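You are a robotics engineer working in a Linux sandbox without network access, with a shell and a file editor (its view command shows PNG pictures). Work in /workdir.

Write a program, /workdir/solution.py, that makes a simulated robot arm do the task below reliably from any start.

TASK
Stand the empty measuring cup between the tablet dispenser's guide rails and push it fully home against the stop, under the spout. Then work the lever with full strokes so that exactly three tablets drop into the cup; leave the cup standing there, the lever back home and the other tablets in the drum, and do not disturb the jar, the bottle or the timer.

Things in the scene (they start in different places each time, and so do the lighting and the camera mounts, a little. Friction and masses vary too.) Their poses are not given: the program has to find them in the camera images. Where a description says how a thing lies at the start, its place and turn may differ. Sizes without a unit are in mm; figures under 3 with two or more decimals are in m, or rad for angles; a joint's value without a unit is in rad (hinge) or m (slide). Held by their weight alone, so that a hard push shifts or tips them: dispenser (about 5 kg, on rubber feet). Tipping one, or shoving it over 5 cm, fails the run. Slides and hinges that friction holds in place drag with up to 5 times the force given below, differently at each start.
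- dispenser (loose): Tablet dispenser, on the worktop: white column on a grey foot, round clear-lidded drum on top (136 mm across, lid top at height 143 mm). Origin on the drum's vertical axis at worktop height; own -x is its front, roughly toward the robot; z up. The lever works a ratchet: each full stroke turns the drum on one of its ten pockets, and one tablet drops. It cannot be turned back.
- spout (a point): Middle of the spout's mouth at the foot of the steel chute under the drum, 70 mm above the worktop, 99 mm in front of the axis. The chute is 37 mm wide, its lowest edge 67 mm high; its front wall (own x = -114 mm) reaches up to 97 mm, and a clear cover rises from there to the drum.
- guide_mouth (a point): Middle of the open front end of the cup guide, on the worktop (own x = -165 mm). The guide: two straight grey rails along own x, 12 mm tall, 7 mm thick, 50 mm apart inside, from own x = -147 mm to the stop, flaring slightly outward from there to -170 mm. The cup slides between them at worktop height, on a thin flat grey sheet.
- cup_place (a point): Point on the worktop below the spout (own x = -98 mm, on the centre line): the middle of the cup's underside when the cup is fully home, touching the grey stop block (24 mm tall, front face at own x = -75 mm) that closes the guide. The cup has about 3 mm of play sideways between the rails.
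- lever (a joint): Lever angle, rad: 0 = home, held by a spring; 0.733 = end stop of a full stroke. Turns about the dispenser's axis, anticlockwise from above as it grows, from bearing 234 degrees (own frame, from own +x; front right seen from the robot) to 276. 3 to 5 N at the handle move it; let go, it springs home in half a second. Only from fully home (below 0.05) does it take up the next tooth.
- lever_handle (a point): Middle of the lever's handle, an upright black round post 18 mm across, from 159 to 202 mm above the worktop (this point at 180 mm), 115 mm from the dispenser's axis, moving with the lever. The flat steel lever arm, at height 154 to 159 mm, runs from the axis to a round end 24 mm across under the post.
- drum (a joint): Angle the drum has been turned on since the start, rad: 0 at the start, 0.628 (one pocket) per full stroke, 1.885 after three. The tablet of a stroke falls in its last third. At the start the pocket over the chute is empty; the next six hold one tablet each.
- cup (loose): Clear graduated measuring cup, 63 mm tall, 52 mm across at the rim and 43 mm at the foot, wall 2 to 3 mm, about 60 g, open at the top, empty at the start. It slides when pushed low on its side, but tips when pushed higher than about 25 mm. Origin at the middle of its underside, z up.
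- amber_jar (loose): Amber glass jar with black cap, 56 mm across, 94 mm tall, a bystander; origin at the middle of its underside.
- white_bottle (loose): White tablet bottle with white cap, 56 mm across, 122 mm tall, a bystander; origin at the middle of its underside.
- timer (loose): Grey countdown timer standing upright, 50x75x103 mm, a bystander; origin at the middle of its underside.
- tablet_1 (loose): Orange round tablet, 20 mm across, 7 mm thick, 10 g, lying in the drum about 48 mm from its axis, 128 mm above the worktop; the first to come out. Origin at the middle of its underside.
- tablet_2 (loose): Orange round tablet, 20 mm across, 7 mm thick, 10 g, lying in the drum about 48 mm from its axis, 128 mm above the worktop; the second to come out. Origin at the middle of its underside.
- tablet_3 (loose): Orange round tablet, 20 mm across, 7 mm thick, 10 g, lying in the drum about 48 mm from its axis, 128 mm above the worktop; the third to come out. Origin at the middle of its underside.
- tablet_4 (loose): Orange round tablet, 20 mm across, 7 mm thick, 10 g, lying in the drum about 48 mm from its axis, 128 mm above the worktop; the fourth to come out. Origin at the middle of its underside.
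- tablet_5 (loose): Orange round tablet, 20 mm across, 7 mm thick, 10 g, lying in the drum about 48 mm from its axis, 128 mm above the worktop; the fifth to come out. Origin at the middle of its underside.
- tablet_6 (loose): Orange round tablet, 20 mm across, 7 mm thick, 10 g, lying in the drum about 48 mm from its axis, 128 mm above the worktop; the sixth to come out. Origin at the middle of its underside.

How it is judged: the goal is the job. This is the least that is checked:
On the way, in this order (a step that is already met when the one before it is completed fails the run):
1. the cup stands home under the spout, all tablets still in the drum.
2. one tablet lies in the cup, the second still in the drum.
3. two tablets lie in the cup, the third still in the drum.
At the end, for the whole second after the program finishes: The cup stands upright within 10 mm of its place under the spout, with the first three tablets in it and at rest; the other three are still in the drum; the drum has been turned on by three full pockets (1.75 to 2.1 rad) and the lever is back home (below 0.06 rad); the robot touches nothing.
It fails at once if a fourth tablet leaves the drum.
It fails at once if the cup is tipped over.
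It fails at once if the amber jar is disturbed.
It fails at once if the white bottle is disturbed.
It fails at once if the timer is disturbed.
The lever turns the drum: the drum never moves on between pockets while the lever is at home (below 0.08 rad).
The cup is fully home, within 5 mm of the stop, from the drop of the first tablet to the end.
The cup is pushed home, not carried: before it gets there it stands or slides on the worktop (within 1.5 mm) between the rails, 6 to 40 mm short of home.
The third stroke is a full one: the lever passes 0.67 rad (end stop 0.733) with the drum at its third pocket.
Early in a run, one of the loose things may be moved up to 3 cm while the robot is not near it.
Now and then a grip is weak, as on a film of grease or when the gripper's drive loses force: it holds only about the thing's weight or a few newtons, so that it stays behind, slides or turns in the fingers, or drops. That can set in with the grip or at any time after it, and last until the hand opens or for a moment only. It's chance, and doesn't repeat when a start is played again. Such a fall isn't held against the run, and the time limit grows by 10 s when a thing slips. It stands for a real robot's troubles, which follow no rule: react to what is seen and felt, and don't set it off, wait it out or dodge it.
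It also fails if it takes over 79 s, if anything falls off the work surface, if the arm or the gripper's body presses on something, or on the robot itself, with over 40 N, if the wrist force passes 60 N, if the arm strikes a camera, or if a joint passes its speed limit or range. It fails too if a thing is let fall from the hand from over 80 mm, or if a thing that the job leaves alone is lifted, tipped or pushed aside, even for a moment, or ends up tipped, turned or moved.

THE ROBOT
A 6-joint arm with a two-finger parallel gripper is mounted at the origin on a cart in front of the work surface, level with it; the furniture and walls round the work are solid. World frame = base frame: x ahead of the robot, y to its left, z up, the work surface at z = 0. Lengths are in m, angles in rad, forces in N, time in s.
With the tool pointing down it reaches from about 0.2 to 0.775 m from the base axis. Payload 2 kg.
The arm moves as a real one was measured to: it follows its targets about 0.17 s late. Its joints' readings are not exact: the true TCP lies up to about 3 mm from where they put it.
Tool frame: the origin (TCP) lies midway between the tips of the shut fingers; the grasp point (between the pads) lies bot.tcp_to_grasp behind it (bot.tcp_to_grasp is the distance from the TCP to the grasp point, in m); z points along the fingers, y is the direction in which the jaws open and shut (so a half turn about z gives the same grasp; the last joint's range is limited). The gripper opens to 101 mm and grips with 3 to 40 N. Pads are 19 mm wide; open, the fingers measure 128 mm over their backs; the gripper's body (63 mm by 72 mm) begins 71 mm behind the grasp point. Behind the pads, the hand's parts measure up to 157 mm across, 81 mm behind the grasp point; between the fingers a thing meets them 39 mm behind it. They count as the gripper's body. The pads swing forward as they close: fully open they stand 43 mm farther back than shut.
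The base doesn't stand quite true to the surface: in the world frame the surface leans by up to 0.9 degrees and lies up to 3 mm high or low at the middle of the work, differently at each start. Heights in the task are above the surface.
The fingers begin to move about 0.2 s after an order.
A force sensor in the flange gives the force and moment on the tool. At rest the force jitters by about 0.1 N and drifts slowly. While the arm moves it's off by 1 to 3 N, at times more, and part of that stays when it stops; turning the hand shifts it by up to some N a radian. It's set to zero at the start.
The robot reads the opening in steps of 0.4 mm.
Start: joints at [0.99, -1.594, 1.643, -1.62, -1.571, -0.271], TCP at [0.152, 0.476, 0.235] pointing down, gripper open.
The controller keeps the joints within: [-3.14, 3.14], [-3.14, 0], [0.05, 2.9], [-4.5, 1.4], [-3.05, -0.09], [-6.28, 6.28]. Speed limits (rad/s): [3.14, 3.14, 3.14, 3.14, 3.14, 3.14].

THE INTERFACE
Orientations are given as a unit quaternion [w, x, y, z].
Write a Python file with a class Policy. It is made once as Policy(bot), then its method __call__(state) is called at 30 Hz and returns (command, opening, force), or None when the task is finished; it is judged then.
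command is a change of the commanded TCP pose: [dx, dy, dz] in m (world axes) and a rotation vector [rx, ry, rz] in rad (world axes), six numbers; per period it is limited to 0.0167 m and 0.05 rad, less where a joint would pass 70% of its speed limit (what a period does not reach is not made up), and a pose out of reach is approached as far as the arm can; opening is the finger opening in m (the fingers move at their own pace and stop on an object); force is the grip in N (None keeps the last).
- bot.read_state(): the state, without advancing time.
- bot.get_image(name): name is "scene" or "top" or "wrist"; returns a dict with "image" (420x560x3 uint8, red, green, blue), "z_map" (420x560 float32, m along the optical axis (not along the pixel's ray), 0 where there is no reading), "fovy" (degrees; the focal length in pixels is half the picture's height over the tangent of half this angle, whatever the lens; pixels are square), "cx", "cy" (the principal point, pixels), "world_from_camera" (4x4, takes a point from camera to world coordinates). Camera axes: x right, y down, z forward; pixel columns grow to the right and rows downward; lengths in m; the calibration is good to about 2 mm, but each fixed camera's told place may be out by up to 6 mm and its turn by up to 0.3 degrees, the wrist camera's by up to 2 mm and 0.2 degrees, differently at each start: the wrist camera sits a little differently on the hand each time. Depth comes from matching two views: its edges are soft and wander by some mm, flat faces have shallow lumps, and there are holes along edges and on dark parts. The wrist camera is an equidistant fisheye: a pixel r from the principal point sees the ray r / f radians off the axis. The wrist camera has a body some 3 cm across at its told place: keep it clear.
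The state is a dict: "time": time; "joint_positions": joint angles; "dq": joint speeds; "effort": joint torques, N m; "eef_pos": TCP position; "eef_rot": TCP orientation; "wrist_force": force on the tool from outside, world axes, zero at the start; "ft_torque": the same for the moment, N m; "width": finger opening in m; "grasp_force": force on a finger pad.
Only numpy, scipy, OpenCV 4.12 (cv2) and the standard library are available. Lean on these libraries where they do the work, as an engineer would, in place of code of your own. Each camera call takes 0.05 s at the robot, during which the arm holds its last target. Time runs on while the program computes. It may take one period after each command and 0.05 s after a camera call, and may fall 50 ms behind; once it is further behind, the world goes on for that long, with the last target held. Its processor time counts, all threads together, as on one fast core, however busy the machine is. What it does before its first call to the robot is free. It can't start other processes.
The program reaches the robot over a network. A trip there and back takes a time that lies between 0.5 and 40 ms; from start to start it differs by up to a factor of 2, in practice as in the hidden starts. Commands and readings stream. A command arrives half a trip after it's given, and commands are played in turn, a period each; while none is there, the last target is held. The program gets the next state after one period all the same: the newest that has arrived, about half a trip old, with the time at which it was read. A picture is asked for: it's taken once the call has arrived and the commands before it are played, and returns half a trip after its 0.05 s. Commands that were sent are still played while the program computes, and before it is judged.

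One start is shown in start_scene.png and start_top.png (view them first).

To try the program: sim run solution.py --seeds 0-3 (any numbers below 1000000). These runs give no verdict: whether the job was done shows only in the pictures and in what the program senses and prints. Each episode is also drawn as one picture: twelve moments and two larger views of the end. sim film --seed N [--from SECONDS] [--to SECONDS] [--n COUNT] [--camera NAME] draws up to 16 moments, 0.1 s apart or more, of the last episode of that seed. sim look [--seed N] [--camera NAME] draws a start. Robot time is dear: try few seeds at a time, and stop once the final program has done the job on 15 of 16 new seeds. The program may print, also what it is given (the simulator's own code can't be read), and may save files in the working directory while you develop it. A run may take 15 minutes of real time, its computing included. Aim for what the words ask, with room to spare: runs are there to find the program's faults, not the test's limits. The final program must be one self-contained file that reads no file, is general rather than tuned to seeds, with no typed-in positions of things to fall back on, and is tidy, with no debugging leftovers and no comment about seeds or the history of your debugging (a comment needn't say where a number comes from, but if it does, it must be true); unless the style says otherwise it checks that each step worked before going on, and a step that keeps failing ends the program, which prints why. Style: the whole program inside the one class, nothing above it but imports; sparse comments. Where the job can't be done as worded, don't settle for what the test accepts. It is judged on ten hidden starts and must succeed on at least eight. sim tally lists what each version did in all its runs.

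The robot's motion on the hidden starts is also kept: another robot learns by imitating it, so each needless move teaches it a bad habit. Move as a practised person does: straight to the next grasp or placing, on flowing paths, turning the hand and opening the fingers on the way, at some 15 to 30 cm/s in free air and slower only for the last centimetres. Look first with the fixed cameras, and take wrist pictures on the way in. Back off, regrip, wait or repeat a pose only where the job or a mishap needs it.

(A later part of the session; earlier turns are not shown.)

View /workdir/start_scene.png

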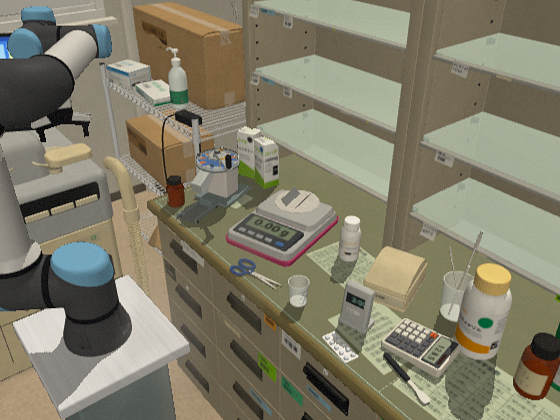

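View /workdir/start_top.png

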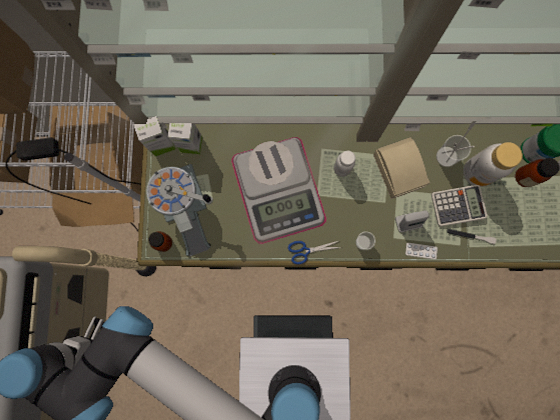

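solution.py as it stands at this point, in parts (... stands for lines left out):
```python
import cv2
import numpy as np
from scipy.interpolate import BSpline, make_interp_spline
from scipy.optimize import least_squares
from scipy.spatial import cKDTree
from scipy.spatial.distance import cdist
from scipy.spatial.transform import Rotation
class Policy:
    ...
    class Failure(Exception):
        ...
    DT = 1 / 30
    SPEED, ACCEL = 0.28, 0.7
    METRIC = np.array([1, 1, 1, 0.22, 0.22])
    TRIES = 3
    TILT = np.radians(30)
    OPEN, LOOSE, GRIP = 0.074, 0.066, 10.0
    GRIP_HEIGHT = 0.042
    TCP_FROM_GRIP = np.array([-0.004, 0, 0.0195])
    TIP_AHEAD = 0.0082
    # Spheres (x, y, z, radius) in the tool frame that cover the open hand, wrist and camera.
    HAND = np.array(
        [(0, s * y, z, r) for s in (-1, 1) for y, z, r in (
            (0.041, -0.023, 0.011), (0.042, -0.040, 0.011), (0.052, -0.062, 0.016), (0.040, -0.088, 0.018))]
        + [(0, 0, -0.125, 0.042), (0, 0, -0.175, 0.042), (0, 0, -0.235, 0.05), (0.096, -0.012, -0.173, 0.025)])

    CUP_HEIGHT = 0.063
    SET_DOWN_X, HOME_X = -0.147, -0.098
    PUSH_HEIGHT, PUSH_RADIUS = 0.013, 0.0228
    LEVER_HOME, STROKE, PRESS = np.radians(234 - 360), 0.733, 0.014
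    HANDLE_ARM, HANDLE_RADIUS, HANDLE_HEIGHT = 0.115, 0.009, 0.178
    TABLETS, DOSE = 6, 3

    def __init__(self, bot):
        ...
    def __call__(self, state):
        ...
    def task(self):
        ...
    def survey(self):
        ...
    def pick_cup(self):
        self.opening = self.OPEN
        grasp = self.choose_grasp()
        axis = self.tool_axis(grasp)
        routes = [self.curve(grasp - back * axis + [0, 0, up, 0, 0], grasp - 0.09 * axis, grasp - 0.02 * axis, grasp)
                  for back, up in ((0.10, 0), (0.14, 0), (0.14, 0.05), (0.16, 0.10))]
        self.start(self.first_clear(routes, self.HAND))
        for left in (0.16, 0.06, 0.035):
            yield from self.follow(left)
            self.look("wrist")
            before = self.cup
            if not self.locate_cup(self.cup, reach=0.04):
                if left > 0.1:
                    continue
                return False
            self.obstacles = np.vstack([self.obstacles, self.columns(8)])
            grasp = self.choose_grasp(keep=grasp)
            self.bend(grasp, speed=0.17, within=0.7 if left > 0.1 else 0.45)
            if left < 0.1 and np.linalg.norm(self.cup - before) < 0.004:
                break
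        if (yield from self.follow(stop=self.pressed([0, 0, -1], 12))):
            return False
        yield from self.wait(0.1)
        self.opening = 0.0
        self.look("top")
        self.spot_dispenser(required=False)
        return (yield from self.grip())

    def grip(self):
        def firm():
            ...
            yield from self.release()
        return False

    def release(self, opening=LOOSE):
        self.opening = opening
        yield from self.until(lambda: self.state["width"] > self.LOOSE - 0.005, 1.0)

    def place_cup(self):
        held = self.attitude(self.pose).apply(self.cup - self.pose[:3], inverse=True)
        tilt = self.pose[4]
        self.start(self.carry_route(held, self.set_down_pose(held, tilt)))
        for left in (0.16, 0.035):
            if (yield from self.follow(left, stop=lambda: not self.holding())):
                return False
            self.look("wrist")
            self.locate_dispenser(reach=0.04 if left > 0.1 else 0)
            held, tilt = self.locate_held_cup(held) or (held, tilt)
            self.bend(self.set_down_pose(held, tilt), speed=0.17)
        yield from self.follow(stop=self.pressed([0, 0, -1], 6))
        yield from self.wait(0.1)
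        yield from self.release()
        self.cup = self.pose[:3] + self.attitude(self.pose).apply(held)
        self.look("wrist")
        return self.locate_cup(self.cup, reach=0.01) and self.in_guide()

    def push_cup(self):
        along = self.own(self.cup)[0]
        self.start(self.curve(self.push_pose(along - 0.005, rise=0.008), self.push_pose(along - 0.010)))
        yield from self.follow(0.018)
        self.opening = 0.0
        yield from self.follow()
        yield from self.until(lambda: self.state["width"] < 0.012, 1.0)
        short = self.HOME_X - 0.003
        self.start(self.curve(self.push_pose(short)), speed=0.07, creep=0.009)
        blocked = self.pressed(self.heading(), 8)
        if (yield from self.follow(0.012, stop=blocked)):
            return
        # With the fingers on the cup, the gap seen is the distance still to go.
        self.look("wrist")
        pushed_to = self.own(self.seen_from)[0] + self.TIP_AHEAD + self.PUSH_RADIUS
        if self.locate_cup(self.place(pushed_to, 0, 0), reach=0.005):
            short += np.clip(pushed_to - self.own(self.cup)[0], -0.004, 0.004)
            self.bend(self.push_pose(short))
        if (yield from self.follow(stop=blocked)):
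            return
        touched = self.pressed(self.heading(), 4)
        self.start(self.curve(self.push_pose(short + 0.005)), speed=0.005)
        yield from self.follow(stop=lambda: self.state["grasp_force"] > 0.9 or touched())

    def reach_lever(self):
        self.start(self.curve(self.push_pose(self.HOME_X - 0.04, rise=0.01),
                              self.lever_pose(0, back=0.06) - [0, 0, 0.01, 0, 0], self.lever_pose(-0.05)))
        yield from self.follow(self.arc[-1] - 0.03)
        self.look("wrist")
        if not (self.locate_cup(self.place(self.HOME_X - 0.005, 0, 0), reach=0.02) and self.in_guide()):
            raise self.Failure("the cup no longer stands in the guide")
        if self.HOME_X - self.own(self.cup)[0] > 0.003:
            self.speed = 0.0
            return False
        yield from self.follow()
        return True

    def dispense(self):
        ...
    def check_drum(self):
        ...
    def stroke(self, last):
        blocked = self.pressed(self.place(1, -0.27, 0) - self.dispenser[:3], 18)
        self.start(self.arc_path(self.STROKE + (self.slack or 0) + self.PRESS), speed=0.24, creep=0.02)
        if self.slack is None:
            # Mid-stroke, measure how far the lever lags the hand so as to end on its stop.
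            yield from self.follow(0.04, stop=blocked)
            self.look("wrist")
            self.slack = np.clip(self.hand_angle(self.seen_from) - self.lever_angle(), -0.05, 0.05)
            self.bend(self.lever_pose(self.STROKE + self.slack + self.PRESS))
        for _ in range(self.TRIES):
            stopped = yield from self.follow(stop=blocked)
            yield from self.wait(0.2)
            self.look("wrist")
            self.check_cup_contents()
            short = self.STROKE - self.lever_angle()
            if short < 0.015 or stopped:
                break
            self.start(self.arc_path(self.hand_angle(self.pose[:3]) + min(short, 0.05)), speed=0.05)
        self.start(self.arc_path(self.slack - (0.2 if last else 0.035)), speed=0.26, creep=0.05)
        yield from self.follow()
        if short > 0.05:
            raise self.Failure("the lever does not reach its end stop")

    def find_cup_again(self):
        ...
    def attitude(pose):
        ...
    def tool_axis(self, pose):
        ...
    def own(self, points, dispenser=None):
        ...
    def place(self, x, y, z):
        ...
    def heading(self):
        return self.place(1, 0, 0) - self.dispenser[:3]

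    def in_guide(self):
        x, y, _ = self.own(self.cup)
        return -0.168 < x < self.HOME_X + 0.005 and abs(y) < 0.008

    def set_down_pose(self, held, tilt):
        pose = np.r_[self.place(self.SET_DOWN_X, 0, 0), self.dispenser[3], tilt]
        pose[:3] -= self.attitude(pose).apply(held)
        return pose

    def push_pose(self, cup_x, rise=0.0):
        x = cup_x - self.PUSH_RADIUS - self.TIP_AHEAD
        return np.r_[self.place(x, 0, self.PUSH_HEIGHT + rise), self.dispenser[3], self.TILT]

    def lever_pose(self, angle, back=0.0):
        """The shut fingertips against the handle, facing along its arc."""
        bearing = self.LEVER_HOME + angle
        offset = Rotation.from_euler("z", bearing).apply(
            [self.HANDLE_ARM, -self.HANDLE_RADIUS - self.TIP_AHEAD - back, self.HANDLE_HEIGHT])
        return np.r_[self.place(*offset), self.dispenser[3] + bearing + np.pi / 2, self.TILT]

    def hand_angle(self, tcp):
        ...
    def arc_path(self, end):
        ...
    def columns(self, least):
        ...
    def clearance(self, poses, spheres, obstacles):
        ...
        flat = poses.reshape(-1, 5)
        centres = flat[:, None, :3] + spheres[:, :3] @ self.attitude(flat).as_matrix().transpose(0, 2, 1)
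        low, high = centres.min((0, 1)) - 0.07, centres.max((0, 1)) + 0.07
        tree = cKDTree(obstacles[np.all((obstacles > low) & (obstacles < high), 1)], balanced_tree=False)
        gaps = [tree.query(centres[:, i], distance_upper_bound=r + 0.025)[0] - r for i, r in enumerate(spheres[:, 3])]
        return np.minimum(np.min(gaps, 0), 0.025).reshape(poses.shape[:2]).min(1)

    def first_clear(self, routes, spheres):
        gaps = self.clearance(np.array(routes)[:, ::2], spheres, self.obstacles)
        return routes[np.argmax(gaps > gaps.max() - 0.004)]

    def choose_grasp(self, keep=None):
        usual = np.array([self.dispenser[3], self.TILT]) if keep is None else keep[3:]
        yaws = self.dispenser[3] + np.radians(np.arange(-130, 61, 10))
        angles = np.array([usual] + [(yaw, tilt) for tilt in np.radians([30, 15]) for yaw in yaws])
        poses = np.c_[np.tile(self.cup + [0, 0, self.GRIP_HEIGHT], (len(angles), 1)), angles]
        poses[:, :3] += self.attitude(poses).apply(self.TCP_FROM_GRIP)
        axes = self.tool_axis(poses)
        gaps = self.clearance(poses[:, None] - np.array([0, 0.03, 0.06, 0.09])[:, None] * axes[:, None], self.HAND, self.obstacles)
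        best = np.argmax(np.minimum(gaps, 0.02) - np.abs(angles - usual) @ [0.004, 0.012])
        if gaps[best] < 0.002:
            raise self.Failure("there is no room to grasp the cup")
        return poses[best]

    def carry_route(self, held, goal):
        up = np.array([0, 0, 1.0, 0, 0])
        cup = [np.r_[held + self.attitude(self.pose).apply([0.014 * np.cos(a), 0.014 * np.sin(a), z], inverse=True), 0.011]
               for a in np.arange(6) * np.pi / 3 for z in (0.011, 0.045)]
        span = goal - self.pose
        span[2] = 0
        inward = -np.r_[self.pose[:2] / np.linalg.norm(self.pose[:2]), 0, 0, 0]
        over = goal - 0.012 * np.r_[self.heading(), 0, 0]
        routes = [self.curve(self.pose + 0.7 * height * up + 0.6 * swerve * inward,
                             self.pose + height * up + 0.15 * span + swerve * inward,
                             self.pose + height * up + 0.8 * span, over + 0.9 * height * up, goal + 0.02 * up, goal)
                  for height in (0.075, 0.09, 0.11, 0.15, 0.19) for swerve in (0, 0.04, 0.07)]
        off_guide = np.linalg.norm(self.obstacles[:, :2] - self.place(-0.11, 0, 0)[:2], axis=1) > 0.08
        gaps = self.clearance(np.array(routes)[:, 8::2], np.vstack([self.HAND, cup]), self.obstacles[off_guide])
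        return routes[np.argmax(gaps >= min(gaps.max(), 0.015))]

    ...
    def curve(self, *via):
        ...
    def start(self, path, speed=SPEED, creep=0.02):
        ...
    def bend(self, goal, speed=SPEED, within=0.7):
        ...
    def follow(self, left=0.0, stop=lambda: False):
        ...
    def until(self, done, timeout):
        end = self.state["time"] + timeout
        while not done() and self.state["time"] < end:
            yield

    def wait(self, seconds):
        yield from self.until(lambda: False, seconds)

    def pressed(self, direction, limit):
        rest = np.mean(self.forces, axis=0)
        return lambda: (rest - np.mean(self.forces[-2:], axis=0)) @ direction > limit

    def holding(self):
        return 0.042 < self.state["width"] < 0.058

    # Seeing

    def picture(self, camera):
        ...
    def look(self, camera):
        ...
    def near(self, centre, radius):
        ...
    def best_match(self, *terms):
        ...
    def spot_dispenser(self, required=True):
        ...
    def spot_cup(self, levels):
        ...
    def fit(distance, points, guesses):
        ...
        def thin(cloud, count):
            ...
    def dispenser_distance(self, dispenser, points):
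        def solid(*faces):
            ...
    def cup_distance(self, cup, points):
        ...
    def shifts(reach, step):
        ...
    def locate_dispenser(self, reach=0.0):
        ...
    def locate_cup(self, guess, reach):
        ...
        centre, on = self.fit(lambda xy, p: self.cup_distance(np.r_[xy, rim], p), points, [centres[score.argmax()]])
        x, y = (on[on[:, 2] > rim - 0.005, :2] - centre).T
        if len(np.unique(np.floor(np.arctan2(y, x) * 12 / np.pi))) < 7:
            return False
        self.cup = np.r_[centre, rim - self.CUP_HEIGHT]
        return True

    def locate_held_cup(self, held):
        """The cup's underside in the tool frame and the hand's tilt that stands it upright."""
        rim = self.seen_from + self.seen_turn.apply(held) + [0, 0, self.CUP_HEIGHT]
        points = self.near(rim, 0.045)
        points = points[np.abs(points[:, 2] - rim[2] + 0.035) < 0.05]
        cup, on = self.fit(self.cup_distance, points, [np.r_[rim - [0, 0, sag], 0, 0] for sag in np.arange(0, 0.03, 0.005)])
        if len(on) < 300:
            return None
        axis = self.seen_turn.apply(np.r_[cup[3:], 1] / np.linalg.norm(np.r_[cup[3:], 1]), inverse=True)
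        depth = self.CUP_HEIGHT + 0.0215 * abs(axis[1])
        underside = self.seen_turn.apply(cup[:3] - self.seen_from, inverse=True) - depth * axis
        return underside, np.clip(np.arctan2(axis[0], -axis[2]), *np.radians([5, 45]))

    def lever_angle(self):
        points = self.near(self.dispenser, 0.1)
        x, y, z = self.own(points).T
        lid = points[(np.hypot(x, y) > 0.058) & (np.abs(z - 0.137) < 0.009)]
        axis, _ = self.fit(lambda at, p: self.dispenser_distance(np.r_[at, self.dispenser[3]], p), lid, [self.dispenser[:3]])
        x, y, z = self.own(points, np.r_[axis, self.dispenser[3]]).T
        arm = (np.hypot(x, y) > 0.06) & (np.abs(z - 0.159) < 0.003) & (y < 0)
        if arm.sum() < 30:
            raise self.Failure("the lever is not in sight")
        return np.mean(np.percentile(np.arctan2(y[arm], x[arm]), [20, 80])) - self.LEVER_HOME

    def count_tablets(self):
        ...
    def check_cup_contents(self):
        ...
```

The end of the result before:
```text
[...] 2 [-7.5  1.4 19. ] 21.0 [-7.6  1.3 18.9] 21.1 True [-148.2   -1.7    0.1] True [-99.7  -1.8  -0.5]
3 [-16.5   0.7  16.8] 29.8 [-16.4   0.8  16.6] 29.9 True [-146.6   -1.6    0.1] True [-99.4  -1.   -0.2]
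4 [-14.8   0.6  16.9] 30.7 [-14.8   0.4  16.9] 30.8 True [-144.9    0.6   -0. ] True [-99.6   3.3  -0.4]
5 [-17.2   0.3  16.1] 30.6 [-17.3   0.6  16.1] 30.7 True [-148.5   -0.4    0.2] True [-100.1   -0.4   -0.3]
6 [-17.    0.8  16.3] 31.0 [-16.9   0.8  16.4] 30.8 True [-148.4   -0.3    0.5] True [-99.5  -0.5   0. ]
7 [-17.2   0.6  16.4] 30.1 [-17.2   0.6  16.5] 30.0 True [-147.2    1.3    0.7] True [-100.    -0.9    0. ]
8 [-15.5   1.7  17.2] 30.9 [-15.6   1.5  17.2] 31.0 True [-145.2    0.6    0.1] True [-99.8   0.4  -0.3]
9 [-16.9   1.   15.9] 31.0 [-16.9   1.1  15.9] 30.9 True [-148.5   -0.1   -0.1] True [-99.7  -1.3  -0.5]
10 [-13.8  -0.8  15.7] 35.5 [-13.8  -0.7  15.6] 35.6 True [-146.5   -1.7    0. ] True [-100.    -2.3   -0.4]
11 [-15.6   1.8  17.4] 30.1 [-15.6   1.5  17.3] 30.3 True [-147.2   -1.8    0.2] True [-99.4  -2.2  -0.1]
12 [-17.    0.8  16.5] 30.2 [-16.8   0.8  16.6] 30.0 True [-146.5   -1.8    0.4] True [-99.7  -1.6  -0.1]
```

```bash
cd /workdir; python3 - <<'E'
s=open('solution.py').read()
def rep(a,b,n=1):
    global s
    assert s.count(a)>=1,a
    s=s.replace(a,b)
def block(a,b,t):
    global s
    i=s.index(a); j=s.index(b,i); s=s[:i]+t+s[j:]
block('    def place_cup(self):','    def push_cup','''    def place_cup(self):
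        self.held, self.upright = self.attitude(self.pose).apply(self.cup - self.pose[:3], inverse=True), self.pose[4]
        self.start(self.carry_route(self.set_down_pose()))
        if not ((yield from self.aim_at_guide(0.16, reach=0.04)) and (yield from self.aim_at_guide(0.035))):
            return False
        for _ in range(self.TRIES):
            yield from self.follow(stop=self.pressed([0, 0, -1], 6))
            if self.arc[-1] - self.along < 0.003:
                break
            # Touched something early: lift off and aim again.
            self.start(self.curve(self.pose + [0, 0, 0.02, 0, 0]))
            yield from self.follow()
            self.start(self.curve(self.set_down_pose()), speed=0.05)
            if not (yield from self.aim_at_guide(self.arc[-1])):
                return False
        else:
            raise self.Failure("the cup does not go down between the rails")
        yield from self.wait(0.1)
        yield from self.release()
        self.look("wrist")
        return self.locate_cup(self.place(self.SET_DOWN_X, 0, 0), reach=0.01) and self.in_guide()

    def aim_at_guide(self, left, reach=0.0):
        if (yield from self.follow(left, stop=lambda: not self.holding())):
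            return False
        self.look("wrist")
        self.locate_dispenser(reach)
        self.locate_held_cup()
        self.bend(self.set_down_pose(), speed=0.17)
        return True

''')
rep('''    def set_down_pose(self, held, tilt):
        pose = np.r_[self.place(self.SET_DOWN_X, 0, 0), self.dispenser[3], tilt]
        pose[:3] -= self.attitude(pose).apply(held)''','''    def set_down_pose(self):
        pose = np.r_[self.place(self.SET_DOWN_X, 0, 0), self.dispenser[3], self.upright]
        pose[:3] -= self.attitude(pose).apply(self.held)''')
block('    def locate_held_cup','    def lever_angle','''    def locate_held_cup(self):
        """Updates the cup's underside in the tool frame and the hand's tilt that stands it upright."""
        rim = self.seen_from + self.seen_turn.apply(self.held) + [0, 0, self.CUP_HEIGHT]
        points = self.near(rim, 0.045)
        points = points[np.abs(points[:, 2] - rim[2] + 0.035) < 0.05]
        guesses = [np.r_[rim - [0, 0, sag], 0, 0] for sag in np.arange(-0.01, 0.035, 0.005)]
        cup, on = self.fit(self.cup_distance, points, guesses)
        if len(on) > 300:
            axis = self.seen_turn.apply(np.r_[cup[3:], 1] / np.linalg.norm(np.r_[cup[3:], 1]), inverse=True)
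            depth = self.CUP_HEIGHT + self.FOOT_RADIUS * abs(axis[1])
            self.held = self.seen_turn.apply(cup[:3] - self.seen_from, inverse=True) - depth * axis
            self.upright = np.clip(np.arctan2(axis[0], -axis[2]), *np.radians([5, 45]))

''')
rep('    CUP_HEIGHT = 0.063','    CUP_HEIGHT, FOOT_RADIUS = 0.063, 0.0215')
block('    def carry_route','        span = goal','''    def carry_route(self, goal):
        """The lowest and straightest way to the guide on which hand and cup keep clear."""
        up = np.array([0, 0, 1.0, 0, 0])
        inside = [(0.014 * np.cos(a), 0.014 * np.sin(a), z) for a in np.arange(6) * np.pi / 3 for z in (0.011, 0.045)]
        cup = np.c_[self.held + self.attitude(self.pose).apply(inside, inverse=True), np.full(12, 0.011)]
''')
rep('short = self.HOME_X - 0.003','short = self.HOME_X - 0.002')
rep('''        pushed_to = self.own(self.seen_from)[0] + self.TIP_AHEAD + self.PUSH_RADIUS
''','''        pushed_to = self.pushed_to(self.seen_from)
''')
rep('''    def lever_pose(''','''    def pushed_to(self, tcp):
        return self.own(tcp)[0] + self.TIP_AHEAD + self.PUSH_RADIUS

    def lever_pose(''')
rep('''        self.start(self.curve(self.push_pose(self.HOME_X - 0.04, rise=0.01),''','''        along = self.pushed_to(self.pose[:3])
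        self.start(self.curve(self.push_pose(along - 0.04, rise=0.01),''')
rep('self.place(self.HOME_X - 0.005, 0, 0), reach=0.02','self.place(along, 0, 0), reach=0.015')
rep('self.own(self.cup)[0] > 0.003:','self.own(self.cup)[0] > 0.0035:')
rep('''        blocked = self.pressed(self.place(1, -0.27, 0) - self.dispenser[:3], 18)
''','''        blocked = self.pressed(self.heading(), 25, on_pads=9)
''')
rep('''        touched = self.pressed(self.heading(), 4)
''','')
rep('stop=lambda: self.state["grasp_force"] > 0.9 or touched())','stop=self.pressed(self.heading(), 5, on_pads=0.9))')
block('    def pressed','    def holding','''    def pressed(self, direction, limit, on_pads=np.inf):
        """A test for contact; the wrist force is taken relative to its present offset."""
        rest = np.mean(self.forces, axis=0)
        return lambda: ((rest - np.mean(self.forces[-2:], axis=0)) @ direction > limit
                        or self.state["grasp_force"] > on_pads)

''')
block('    def first_clear','    def choose_grasp','''    def approach_route(self, grasp):
        axis = self.tool_axis(grasp)
        routes = [self.curve(grasp - back * axis + [0, 0, up, 0, 0], grasp - 0.09 * axis, grasp - 0.02 * axis, grasp)
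                  for back, up in ((0.10, 0), (0.14, 0), (0.14, 0.05), (0.16, 0.10))]
        gaps = self.clearance(np.array(routes)[:, ::2], self.HAND, self.obstacles)
        return routes[np.argmax(gaps > gaps.max() - 0.004)]

''')
block('        axis = self.tool_axis(grasp)\n        routes','        for left in (0.16, 0.06','''        self.start(self.approach_route(grasp))
''')
open('solution.py','w').write(s)
w=open('wrap.txt').read()
w=w.replace("if n=='locate_held_cup' and r is not None: x=(r[0]*1e3,np.degrees(r[1]))","if n=='locate_held_cup': x=(s.held*1e3,np.degrees(s.upright))").replace('first_clear','approach_route')
open('wrap.txt','w').write(w)
E
cat -n solution.py; awk 'length>120{print FILENAME": "FNR}' solution.py
```

```text
     1	import cv2
     2	import numpy as np
     3	from scipy.interpolate import BSpline, make_interp_spline
     4	from scipy.optimize import least_squares
     5	from scipy.spatial import cKDTree
     6	from scipy.spatial.distance import cdist
     7	from scipy.spatial.transform import Rotation
     8	
     9	
    10	class Policy:
    11	    """Stands the cup in the dispenser's guide, pushes it home and dispenses three tablets.
    12	
    13	    Positions are in a frame levelled with the worktop. A hand pose is (x, y, z, yaw, tilt) of
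    14	    the TCP, the dispenser's pose is (x, y, z, yaw), and a cup's position is that of its underside.
    15	    """
    16	
    17	    class Failure(Exception):
    18	        pass
    19	
    20	    DT = 1 / 30
    21	    SPEED, ACCEL = 0.28, 0.7
    22	    METRIC = np.array([1, 1, 1, 0.22, 0.22])
    23	    TRIES = 3
    24	
    25	    TILT = np.radians(30)
    26	    OPEN, LOOSE, GRIP = 0.074, 0.066, 10.0
    27	    GRIP_HEIGHT = 0.042
    28	    TCP_FROM_GRIP = np.array([-0.004, 0, 0.0195])
    29	    TIP_AHEAD = 0.0082
    30	    # Spheres (x, y, z, radius) in the tool frame that cover the open hand, wrist and camera.
    31	    HAND = np.array(
    32	        [(0, s * y, z, r) for s in (-1, 1) for y, z, r in (
    33	            (0.041, -0.023, 0.011), (0.042, -0.040, 0.011), (0.052, -0.062, 0.016), (0.040, -0.088, 0.018))]
    34	        + [(0, 0, -0.125, 0.042), (0, 0, -0.175, 0.042), (0, 0, -0.235, 0.05), (0.096, -0.012, -0.173, 0.025)])
    35	
    36	    CUP_HEIGHT, FOOT_RADIUS = 0.063, 0.0215
    37	    SET_DOWN_X, HOME_X = -0.147, -0.098
    38	    PUSH_HEIGHT, PUSH_RADIUS = 0.013, 0.0228
    39	    LEVER_HOME, STROKE, PRESS = np.radians(234 - 360), 0.733, 0.014
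    40	    HANDLE_ARM, HANDLE_RADIUS, HANDLE_HEIGHT = 0.115, 0.009, 0.178
    41	    TABLETS, DOSE = 6, 3
    42	
    43	    def __init__(self, bot):
    44	        self.bot = bot
    45	        self.rays = {}
    46	        self.forces = []
    47	        self.lean = Rotation.identity()
    48	        self.opening = self.OPEN
    49	        self.speed = 0.0
    50	        self.sent = self.slack = None
    51	        self.orange_in_cup = False
    52	        self.script = self.task()
    53	
    54	    def __call__(self, state):
    55	        self.state = state
    56	        self.forces = self.forces[-5:] + [state["wrist_force"]]
    57	        if self.sent is None:
    58	            self.sent = state["eef_pos"], Rotation.from_quat(state["eef_rot"], scalar_first=True)
    59	        try:
    60	            next(self.script)
    61	        except StopIteration:
    62	            return None
    63	        except self.Failure as why:
    64	            print(f"Stopped at {state['time']:.1f} s: {why}")
    65	            return None
    66	        position, turn = self.lean.apply(self.pose[:3]), self.attitude(self.pose)
    67	        command = np.r_[position - self.sent[0], (turn * self.sent[1].inv()).as_rotvec()]
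    68	        self.sent = position, turn
    69	        return command, self.opening, self.GRIP
    70	
    71	    # The job
    72	
    73	    def task(self):
    74	        self.survey()
    75	        for _ in range(self.TRIES + 1):
    76	            if (yield from self.pick_cup()) and (yield from self.place_cup()):
    77	                break
    78	            yield from self.find_cup_again()
    79	            if self.in_guide():
    80	                break
    81	        else:
    82	            raise self.Failure("the cup could not be brought to the guide")
    83	        for _ in range(self.TRIES):
    84	            yield from self.push_cup()
    85	            if (yield from self.reach_lever()):
    86	                break
    87	        else:
    88	            raise self.Failure("the cup does not stay home against the stop")
    89	        yield from self.dispense()
    90	        print(f"Done at {self.state['time']:.1f} s: the cup is home and three tablets are dispensed.")
    91	
    92	    def survey(self):
    93	        position, turn = self.sent
    94	        tool = np.eye(4)
    95	        tool[:3, :3], tool[:3, 3] = turn.as_matrix(), position
    96	        self.tool_in_camera = np.linalg.inv(self.picture("wrist")["world_from_camera"]) @ tool
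    97	        self.look("top")
    98	        flat = self.points[np.abs(self.points[:, 2]) < 0.025][::20]
    99	        plane = least_squares(lambda c: flat[:, :2] @ c[:2] + c[2] - flat[:, 2], np.zeros(3),
   100	                              loss="cauchy", f_scale=0.002).x
   101	        self.lean = Rotation.from_rotvec([plane[1], -plane[0], 0])
   102	        self.points = self.lean.apply(self.points, inverse=True)
   103	        heading = turn.apply([1, 0, 0])
   104	        self.pose = np.r_[self.lean.apply(position, inverse=True), np.arctan2(heading[1], heading[0]), 0]
   105	        self.floor = plane[2]
   106	        self.spot_dispenser()
   107	        if not self.spot_cup([0]):
   108	            raise self.Failure("no upright cup is in sight")
   109	        columns = self.columns(3)
   110	        self.obstacles = columns[np.linalg.norm(columns[:, :2] - self.pose[:2], axis=1) > 0.17]
   111	
   112	    def pick_cup(self):
   113	        self.opening = self.OPEN
   114	        grasp = self.choose_grasp()
   115	        self.start(self.approach_route(grasp))
   116	        for left in (0.16, 0.06, 0.035):
   117	            yield from self.follow(left)
   118	            self.look("wrist")
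   119	            before = self.cup
   120	            if not self.locate_cup(self.cup, reach=0.04):
   121	                if left > 0.1:
   122	                    continue
   123	                return False
   124	            self.obstacles = np.vstack([self.obstacles, self.columns(8)])
   125	            grasp = self.choose_grasp(keep=grasp)
   126	            self.bend(grasp, speed=0.17, within=0.7 if left > 0.1 else 0.45)
   127	            if left < 0.1 and np.linalg.norm(self.cup - before) < 0.004:
   128	                break
   129	        if (yield from self.follow(stop=self.pressed([0, 0, -1], 12))):
   130	            return False
   131	        yield from self.wait(0.1)
   132	        self.opening = 0.0
   133	        self.look("top")
   134	        self.spot_dispenser(required=False)
   135	        return (yield from self.grip())
   136	
   137	    def grip(self):
   138	        def firm():
   139	            return self.state["grasp_force"] > self.GRIP / 2
   140	
   141	        for _ in range(self.TRIES):
   142	            self.opening = 0.0
   143	            yield from self.until(lambda: firm() or self.state["width"] < 0.04, 1.0)
   144	            yield from self.wait(0.1)
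   145	            if firm() or not self.holding():
   146	                return self.holding()
   147	            yield from self.release()
   148	        return False
   149	
   150	    def release(self, opening=LOOSE):
   151	        self.opening = opening
   152	        yield from self.until(lambda: self.state["width"] > self.LOOSE - 0.005, 1.0)
   153	
   154	    def place_cup(self):
   155	        self.held, self.upright = self.attitude(self.pose).apply(self.cup - self.pose[:3], inverse=True), self.pose[4]
   156	        self.start(self.carry_route(self.set_down_pose()))
   157	        if not ((yield from self.aim_at_guide(0.16, reach=0.04)) and (yield from self.aim_at_guide(0.035))):
   158	            return False
   159	        for _ in range(self.TRIES):
   160	            yield from self.follow(stop=self.pressed([0, 0, -1], 6))
   161	            if self.arc[-1] - self.along < 0.003:
   162	                break
   163	            # Touched something early: lift off and aim again.
   164	            self.start(self.curve(self.pose + [0, 0, 0.02, 0, 0]))
   165	            yield from self.follow()
   166	            self.start(self.curve(self.set_down_pose()), speed=0.05)
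   167	            if not (yield from self.aim_at_guide(self.arc[-1])):
   168	                return False
   169	        else:
   170	            raise self.Failure("the cup does not go down between the rails")
   171	        yield from self.wait(0.1)
   172	        yield from self.release()
   173	        self.look("wrist")
   174	        return self.locate_cup(self.place(self.SET_DOWN_X, 0, 0), reach=0.01) and self.in_guide()
   175	
   176	    def aim_at_guide(self, left, reach=0.0):
   177	        if (yield from self.follow(left, stop=lambda: not self.holding())):
   178	            return False
   179	        self.look("wrist")
   180	        self.locate_dispenser(reach)
   181	        self.locate_held_cup()
   182	        self.bend(self.set_down_pose(), speed=0.17)
   183	        return True
   184	
   185	    def push_cup(self):
   186	        along = self.own(self.cup)[0]
   187	        self.start(self.curve(self.push_pose(along - 0.005, rise=0.008), self.push_pose(along - 0.010)))
   188	        yield from self.follow(0.018)
   189	        self.opening = 0.0
   190	        yield from self.follow()
   191	        yield from self.until(lambda: self.state["width"] < 0.012, 1.0)
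   192	        short = self.HOME_X - 0.002
   193	        self.start(self.curve(self.push_pose(short)), speed=0.07, creep=0.009)
   194	        blocked = self.pressed(self.heading(), 8)
   195	        if (yield from self.follow(0.012, stop=blocked)):
   196	            return
   197	        # With the fingers on the cup, the gap seen is the distance still to go.
   198	        self.look("wrist")
   199	        pushed_to = self.pushed_to(self.seen_from)
   200	        if self.locate_cup(self.place(pushed_to, 0, 0), reach=0.005):
   201	            short += np.clip(pushed_to - self.own(self.cup)[0], -0.004, 0.004)
   202	            self.bend(self.push_pose(short))
   203	        if (yield from self.follow(stop=blocked)):
   204	            return
   205	        self.start(self.curve(self.push_pose(short + 0.005)), speed=0.005)
   206	        yield from self.follow(stop=self.pressed(self.heading(), 5, on_pads=0.9))
   207	
   208	    def reach_lever(self):
   209	        along = self.pushed_to(self.pose[:3])
   210	        self.start(self.curve(self.push_pose(along - 0.04, rise=0.01),
   211	                              self.lever_pose(0, back=0.06) - [0, 0, 0.01, 0, 0], self.lever_pose(-0.05)))
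   212	        yield from self.follow(self.arc[-1] - 0.03)
   213	        self.look("wrist")
   214	        if not (self.locate_cup(self.place(along, 0, 0), reach=0.015) and self.in_guide()):
   215	            raise self.Failure("the cup no longer stands in the guide")
   216	        if self.HOME_X - self.own(self.cup)[0] > 0.0035:
   217	            self.speed = 0.0
   218	            return False
   219	        yield from self.follow()
   220	        return True
   221	
   222	    def dispense(self):
   223	        left = yield from self.check_drum()
   224	        if left != self.TABLETS:
   225	            raise self.Failure(f"{left} tablets are seen in the drum instead of {self.TABLETS}")
   226	        misses = 0
   227	        while left > self.TABLETS - self.DOSE:
   228	            yield from self.stroke(last=left == self.TABLETS - self.DOSE + 1)
   229	            before, left = left, (yield from self.check_drum())
   230	            if not 0 <= before - left <= 1:
   231	                raise self.Failure(f"one stroke took the drum from {before} to {left} tablets")
   232	            misses += left == before
   233	            if misses == self.TRIES:
   234	                raise self.Failure("the strokes do not turn the drum")
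   235	        if not self.orange_in_cup:
   236	            raise self.Failure("three tablets left the drum, but none is seen in the cup")
   237	
   238	    def check_drum(self):
   239	        """Waits for the lever to be home, then counts the tablets in the drum."""
   240	        for _ in range(self.TRIES):
   241	            yield from self.wait(0.1)
   242	            self.look("wrist")
   243	            if self.slack is None or abs(self.lever_angle()) > 0.015:
   244	                self.locate_dispenser()
   245	                angle = self.lever_angle()
   246	                if abs(angle) > 0.03:
   247	                    yield from self.wait(0.3)
   248	                    continue
   249	                self.dispenser[3] += angle
   250	            self.check_cup_contents()
   251	            return self.count_tablets()
   252	        raise self.Failure("the lever does not return home")
   253	
   254	    def stroke(self, last):
   255	        blocked = self.pressed(self.heading(), 25, on_pads=9)
   256	        self.start(self.arc_path(self.STROKE + (self.slack or 0) + self.PRESS), speed=0.24, creep=0.02)
   257	        if self.slack is None:
   258	            # Mid-stroke, measure how far the lever lags the hand so as to end on its stop.
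   259	            yield from self.follow(0.04, stop=blocked)
   260	            self.look("wrist")
   261	            self.slack = np.clip(self.hand_angle(self.seen_from) - self.lever_angle(), -0.05, 0.05)
   262	            self.bend(self.lever_pose(self.STROKE + self.slack + self.PRESS))
   263	        for _ in range(self.TRIES):
   264	            stopped = yield from self.follow(stop=blocked)
   265	            yield from self.wait(0.2)
   266	            self.look("wrist")
   267	            self.check_cup_contents()
   268	            short = self.STROKE - self.lever_angle()
   269	            if short < 0.015 or stopped:
   270	                break
   271	            self.start(self.arc_path(self.hand_angle(self.pose[:3]) + min(short, 0.05)), speed=0.05)
   272	        self.start(self.arc_path(self.slack - (0.2 if last else 0.035)), speed=0.26, creep=0.05)
   273	        yield from self.follow()
   274	        if short > 0.05:
   275	            raise self.Failure("the lever does not reach its end stop")
   276	
   277	    def find_cup_again(self):
   278	        yield from self.release(self.OPEN)
   279	        rise = np.clip(0.15 - self.pose[2] + self.floor, 0.02, 0.1)
   280	        self.start(self.curve(self.pose - rise * self.tool_axis(self.pose)))
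   281	        yield from self.follow()
   282	        yield from self.wait(0.3)
   283	        levels = np.arange(0, 0.09, 0.015)
   284	        self.look("wrist")
   285	        if not (self.spot_cup(levels) and self.locate_cup(self.cup, reach=0.01)):
   286	            # Draw the arm back out of the top camera's view.
   287	            back = np.r_[0.3 * self.pose[:2] / np.linalg.norm(self.pose[:2]), 0.2, self.pose[3:]]
   288	            self.start(self.curve(np.r_[self.pose[:2], back[2:]], back))
   289	            yield from self.follow()
   290	            yield from self.wait(0.2)
   291	            self.look("top")
   292	            if not self.spot_cup(levels):
   293	                raise self.Failure("the cup is lost: it is not seen standing upright anywhere")
   294	
   295	    # Poses
   296	
   297	    @staticmethod
   298	    def attitude(pose):
< truncated lines 299-403 >
...))]
   404	
   405	    # Moving
   406	
   407	    def curve(self, *via):
   408	        degree = min(2, len(via))
   409	        knots = np.r_[[0] * degree, np.linspace(0, 1, len(via) + 2 - degree), [1] * degree]
   410	        return BSpline(knots, np.array([self.pose, *via]), degree)(np.linspace(0, 1, 120))
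   411	
   412	    def start(self, path, speed=SPEED, creep=0.02):
   413	        steps = np.diff(path, axis=0) * self.METRIC
   414	        lengths = np.linalg.norm(steps, axis=1) + 1e-9
   415	        arc = np.r_[0, np.cumsum(lengths)]
   416	        curvature = np.linalg.norm(np.diff(steps / lengths[:, None], axis=0), axis=1) / lengths[1:]
   417	        limit = np.minimum(np.sqrt(1.5 * self.ACCEL / (np.r_[0, curvature, 0] + 1e-6)),
   418	                           np.minimum(speed, creep + 3.5 * (arc[-1] - arc)))
   419	        self.limit = np.sqrt(np.min(limit ** 2 + 2 * self.ACCEL * np.abs(arc - arc[:, None]), axis=1))
   420	        self.path, self.arc, self.along, self.pace = make_interp_spline(arc, path, k=1), arc, 0.0, (speed, creep)
   421	
   422	    def bend(self, goal, speed=SPEED, within=0.7):
   423	        """Steers smoothly onto a corrected goal, within that share of the remaining path."""
   424	        rest = self.path(np.linspace(self.along, self.arc[-1], 80))
   425	        share = np.minimum(np.linspace(0, 1 / within, 80), 1)[:, None]
   426	        self.start(rest + share ** 2 * (3 - 2 * share) * (goal - rest[-1]), min(speed, self.pace[0]), self.pace[1])
   427	
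   428	    def follow(self, left=0.0, stop=lambda: False):
   429	        """Moves until `left` remains of the path; returns True if `stop` cut the move short."""
   430	        while self.along < self.arc[-1] - left:
   431	            self.speed = min(self.speed + self.ACCEL * self.DT, np.interp(self.along, self.arc, self.limit))
   432	            self.along = min(self.along + self.speed * self.DT, self.arc[-1])
   433	            self.pose = self.path(self.along)
   434	            yield
   435	            if stop():
   436	                self.speed = 0.0
   437	                return True
   438	        if not left:
   439	            self.speed = 0.0
   440	        return False
   441	
   442	    def until(self, done, timeout):
   443	        end = self.state["time"] + timeout
   444	        while not done() and self.state["time"] < end:
   445	            yield
   446	
   447	    def wait(self, seconds):
   448	        yield from self.until(lambda: False, seconds)
   449	
   450	    def pressed(self, direction, limit, on_pads=np.inf):
   451	        """A test for contact; the wrist force is taken relative to its present offset."""
   452	        rest = np.mean(self.forces, axis=0)
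   453	        return lambda: ((rest - np.mean(self.forces[-2:], axis=0)) @ direction > limit
   454	                        or self.state["grasp_force"] > on_pads)
   455	
   456	    def holding(self):
   457	        return 0.042 < self.state["width"] < 0.058
   458	
   459	    # Seeing
   460	
   461	    def picture(self, camera):
   462	        shot = self.bot.get_image(camera)
   463	        if camera not in self.rays:
   464	            rows, cols = shot["z_map"].shape
   465	            focal = rows / 2 / np.tan(np.radians(shot["fovy"]) / 2)
   466	            u, v = np.meshgrid((np.arange(cols) - shot["cx"]) / focal, (np.arange(rows) - shot["cy"]) / focal)
   467	            radius = np.hypot(u, v) + 1e-9
   468	            stretch = np.tan(radius) / radius if camera == "wrist" else 1
   469	            self.rays[camera] = np.dstack([u * stretch, v * stretch, np.ones_like(u)])
   470	        return shot
   471	
   472	    def look(self, camera):
   473	        """Takes a picture and keeps its points within reach, less those on the hand."""
   474	        shot = self.picture(camera)
   475	        skip = np.s_[::2, ::2] if camera == "wrist" else np.s_[:, :]
   476	        depth = shot["z_map"][skip]
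   477	        points, keep = self.rays[camera][skip] * depth[..., None], depth > 0
   478	        frame = self.lean.inv().as_matrix() @ shot["world_from_camera"][:3]
   479	        if camera == "wrist":
   480	            tool = frame @ self.tool_in_camera
   481	            self.seen_from, self.seen_turn = tool[:, 3], Rotation.from_matrix(tool[:, :3])
   482	            x, y, z = ((points.reshape(-1, 3) - self.tool_in_camera[:3, 3]) @ self.tool_in_camera[:3, :3]).T
   483	            x, y, out = np.abs(x), np.abs(y), np.abs(y) - self.state["width"] / 2
   484	            hand = ((x < 0.015) & (out > -0.004) & (out < 0.018) & (z < 0.003)
   485	                    | (x < 0.02) & (out > -0.012) & (out < 0.04) & (z < -0.035)
   486	                    | (x < 0.04) & (y < 0.085) & (z < -0.052))
   487	            keep &= cv2.dilate(np.uint8(hand.reshape(depth.shape)), np.ones((7, 7), np.uint8)) == 0
   488	        self.eye = frame[:, 3]
   489	        points = points[keep] @ frame[:, :3].T + frame[:, 3]
   490	        inside = (points[:, 0] ** 2 + points[:, 1] ** 2 < 0.85 ** 2) & (points[:, 2] > -0.03) & (points[:, 0] > 0.2)
   491	        self.points, self.colours = points[inside], shot["image"][skip][keep][inside]
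   492	
   493	    def near(self, centre, radius):
   494	        return self.points[np.hypot(self.points[:, 0] - centre[0], self.points[:, 1] - centre[1]) < radius]
   495	
   496	    def best_match(self, *terms):
   497	        """Where a height map best fits rings given as (weight, inner, outer, lowest, highest)."""
   498	        cell, corner = 0.004, self.points[:, :2].min(0)
   499	        index = ((self.points[:, :2] - corner) / cell).astype(int)
   500	        heights = np.full(index.max(0) + 1, -1.0)
   501	        np.maximum.at(heights, tuple(index.T), self.points[:, 2] - self.floor)
   502	        score = 0
   503	        for weight, inner, outer, lowest, highest in terms:
   504	            radius = cell * np.hypot(*np.mgrid[-22:23, -22:23])
   505	            ring = np.float32((radius >= inner) & (radius < outer))
   506	            score += weight * cv2.filter2D(np.float32((heights > lowest) & (heights < highest)), -1, ring / ring.sum(),
   507	                                           borderType=cv2.BORDER_CONSTANT)
   508	        return corner + cell * (np.array(np.unravel_index(score.argmax(), score.shape)) + 0.5), score.max()
   509	
   510	    def spot_dispenser(self, required=True):
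   511	        centre, score = self.best_match((1, 0, 0.066, 0.133, 0.165), (-1, 0.074, 0.088, 0.12, 1))
   512	        x, y, z = (self.near(centre, 0.12) - np.r_[centre, self.floor]).T
   513	        chute = (np.hypot(x, y) > 0.08) & (z > 0.098) & (z < 0.125) & (-x > 0.5 * np.abs(y))
   514	        if score > 0.7 and chute.sum() > 20:
   515	            self.dispenser = np.r_[centre, self.floor, np.median(np.arctan2(-y[chute], -x[chute]))]
   516	        elif required:
   517	            raise self.Failure("the dispenser is not in sight")
   518	
   519	    def spot_cup(self, levels):
   520	        """Looks for the cup's ring standing at any of these heights above the worktop."""
   521	        matches = [(*self.best_match((1, 0.018, 0.026, z + 0.015, z + 0.072), (-1, 0.036, 0.044, z + 0.015, 1),
   522	                                     (-0.5, 0, 0.010, z + 0.025, 1)), z) for z in levels]
   523	        centre, score, level = max(matches, key=lambda match: match[1] - match[2])
   524	        self.cup = np.r_[centre, self.floor + level]
   525	        return score > 0.5
   526	
   527	    @staticmethod
   528	    def fit(distance, points, guesses):
   529	        """Fits a shape from the best of the guesses; returns it with the points that lie on it."""
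   530	        def thin(cloud, count):
   531	            return cloud[::len(cloud) // count + 1]
   532	
   533	        few = thin(points, 300)
   534	        shape = guesses[np.argmin([np.minimum(np.abs(distance(g, few)), 0.008).sum() for g in guesses])]
   535	        for band, count in ((0.012, 300), (0.003, 1200)):
   536	            close = thin(points[np.abs(distance(shape, points)) < band], count)
   537	            if len(close) < 30:
   538	                break
   539	            shape = least_squares(distance, shape, args=(close,), loss="soft_l1", f_scale=band / 6,
   540	                                  x_scale="jac", ftol=1e-3, max_nfev=10).x
   541	        return shape, points[np.abs(distance(shape, points)) < 0.0015]
   542	
   543	    def dispenser_distance(self, dispenser, points):
   544	        def solid(*faces):
   545	            faces = np.array(faces)
   546	            return np.sqrt((np.maximum(faces, 0) ** 2).sum(0)) + np.minimum(faces.max(0), 0)
   547	
   548	        x, y, z = self.own(points, dispenser).T
   549	        y = np.abs(y)
   550	        drum = solid(np.hypot(x, y) - 0.0675, np.abs(z - 0.1335) - 0.0095)
   551	        chute = solid(np.abs(x + 0.087) - 0.027, y - 0.0185, 0.88 * (z - 0.0995) - 0.475 * (x + 0.114), 0.067 - z)
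   552	        flare = 0.25 * np.maximum(-0.147 - x, 0)
   553	        rails = solid(np.abs(x + 0.115) - 0.055, np.abs(y - 0.0285 - flare) - 0.0035, z - 0.013)
   554	        return np.minimum(drum, np.minimum(chute, rails))
   555	
   556	    def cup_distance(self, cup, points):
   557	        """A cup is given by the middle of its rim and, if it leans, its slopes in x and y."""
   558	        axis = np.r_[cup[3:], 1] if len(cup) > 3 else np.array([0, 0, 1.0])
   559	        axis = axis / np.linalg.norm(axis)
   560	        height = (points - cup[:3]) @ axis
   561	        outward = points - cup[:3] - height[:, None] * axis
   562	        radius = np.linalg.norm(outward, axis=1) + 1e-9
   563	        # Below the rim, the camera sees whichever face of the wall is turned to it.
   564	        facing = np.sum((outward / radius[:, None] - 0.0714 * axis) * (self.eye - points), axis=1)
   565	        face = 0.0012 * np.tanh(facing / 0.005) * np.clip(-height / 0.004, 0, 1)
   566	        wall = radius - 0.0248 - 0.0714 * height - face
   567	        wall = np.copysign(np.hypot(wall, height - np.clip(height, -0.06, 0)), wall)
   568	        bottom = np.hypot(np.maximum(radius - 0.019, 0), height + 0.06)
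   569	        return np.where(np.abs(wall) < bottom, wall, bottom)
   570	
   571	    @staticmethod
   572	    def shifts(reach, step):
   573	        span = np.arange(-reach, reach + step / 2, step)
   574	        return np.array([(x, y, 0) for x in span for y in span])
   575	
   576	    def locate_dispenser(self, reach=0.0):
   577	        points = self.near(self.place(-0.05, 0, 0), 0.125 + reach)
   578	        x, y, z = self.own(points).T
   579	        points = points[(z > 0.007) & (z < 0.15) & (np.hypot(x, y) > 0.058 - reach)]
   580	        guesses = [self.dispenser + np.r_[shift, 0] for shift in self.shifts(reach, 0.01)]
   581	        dispenser, on = self.fit(self.dispenser_distance, points, guesses)
   582	        if np.sum(self.own(on, dispenser)[:, 0] < -0.075) < 150:
   583	            raise self.Failure("the dispenser's chute and guide are not where expected")
   584	        self.dispenser = dispenser
   585	
   586	    def locate_cup(self, guess, reach):
   587	        around = self.near(guess, 0.07)[:, 2]
   588	        around = around[np.abs(around - guess[2]) < 0.012]
   589	        if len(around) < 50:
   590	            return False
   591	        rim = np.percentile(around, 35) + self.CUP_HEIGHT
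   592	        points = self.near(guess, 0.035 + reach)
   593	        points = points[(points[:, 2] > rim - 0.045) & (points[:, 2] < rim + 0.002)]
   594	        centres = (guess + self.shifts(reach, 0.005))[:, :2]
   595	        radii = cdist(centres, points[::len(points) // 500 + 1, :2])
   596	        score = np.sum(1 * (np.abs(radii - 0.0235) < 0.004) - 2 * (radii < 0.016) - (np.abs(radii - 0.034) < 0.003), 1)
   597	        centre, on = self.fit(lambda xy, p: self.cup_distance(np.r_[xy, rim], p), points, [centres[score.argmax()]])
   598	        x, y = (on[on[:, 2] > rim - 0.005, :2] - centre).T
   599	        if len(np.unique(np.floor(np.arctan2(y, x) * 12 / np.pi))) < 7:
   600	            return False
   601	        self.cup = np.r_[centre, rim - self.CUP_HEIGHT]
   602	        return True
   603	
   604	    def locate_held_cup(self):
   605	        """Updates the cup's underside in the tool frame and the hand's tilt that stands it upright."""
   606	        rim = self.seen_from + self.seen_turn.apply(self.held) + [0, 0, self.CUP_HEIGHT]
   607	        points = self.near(rim, 0.045)
   608	        points = points[np.abs(points[:, 2] - rim[2] + 0.035) < 0.05]
   609	        guesses = [np.r_[rim - [0, 0, sag], 0, 0] for sag in np.arange(-0.01, 0.035, 0.005)]
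   610	        cup, on = self.fit(self.cup_distance, points, guesses)
   611	        if len(on) > 300:
   612	            axis = self.seen_turn.apply(np.r_[cup[3:], 1] / np.linalg.norm(np.r_[cup[3:], 1]), inverse=True)
   613	            depth = self.CUP_HEIGHT + self.FOOT_RADIUS * abs(axis[1])
   614	            self.held = self.seen_turn.apply(cup[:3] - self.seen_from, inverse=True) - depth * axis
   615	            self.upright = np.clip(np.arctan2(axis[0], -axis[2]), *np.radians([5, 45]))
   616	
   617	    def lever_angle(self):
   618	        points = self.near(self.dispenser, 0.1)
   619	        x, y, z = self.own(points).T
   620	        lid = points[(np.hypot(x, y) > 0.058) & (np.abs(z - 0.137) < 0.009)]
   621	        axis, _ = self.fit(lambda at, p: self.dispenser_distance(np.r_[at, self.dispenser[3]], p), lid, [self.dispenser[:3]])
   622	        x, y, z = self.own(points, np.r_[axis, self.dispenser[3]]).T
   623	        arm = (np.hypot(x, y) > 0.06) & (np.abs(z - 0.159) < 0.003) & (y < 0)
   624	        if arm.sum() < 30:
   625	            raise self.Failure("the lever is not in sight")
   626	        return np.mean(np.percentile(np.arctan2(y[arm], x[arm]), [20, 80])) - self.LEVER_HOME
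   627	
   628	    def count_tablets(self):
   629	        x, y, z = self.own(self.points).T
   630	        ring = (np.abs(np.hypot(x, y) - 0.048) < 0.012) & (np.abs(z - 0.143) < 0.004)
   631	        hue, saturation, _ = cv2.cvtColor(self.colours[None, ring], cv2.COLOR_RGB2HSV)[0].T
   632	        orange = (hue > 3) & (hue < 17) & (saturation > 75)
   633	        pocket = np.round((np.pi - np.arctan2(y[ring], x[ring])) * 5 / np.pi).astype(int) % 10
   634	        share = np.bincount(pocket, orange, 10) / np.maximum(np.bincount(pocket, minlength=10), 1)
   635	        return int(np.sum(share > 0.12))
   636	
   637	    def check_cup_contents(self):
   638	        rays = self.points - self.eye
   639	        miss = np.linalg.norm(np.cross(rays, self.cup + [0, 0, 0.012] - self.eye), axis=1) / np.linalg.norm(rays, axis=1)
   640	        red, green, blue = self.colours[miss < 0.02].T
   641	        self.orange_in_cup |= np.sum((red > 60) & (green < 0.94 * red) & (blue < 0.9 * red)) > 10
solution.py: 382
solution.py: 621
solution.py: 639
```

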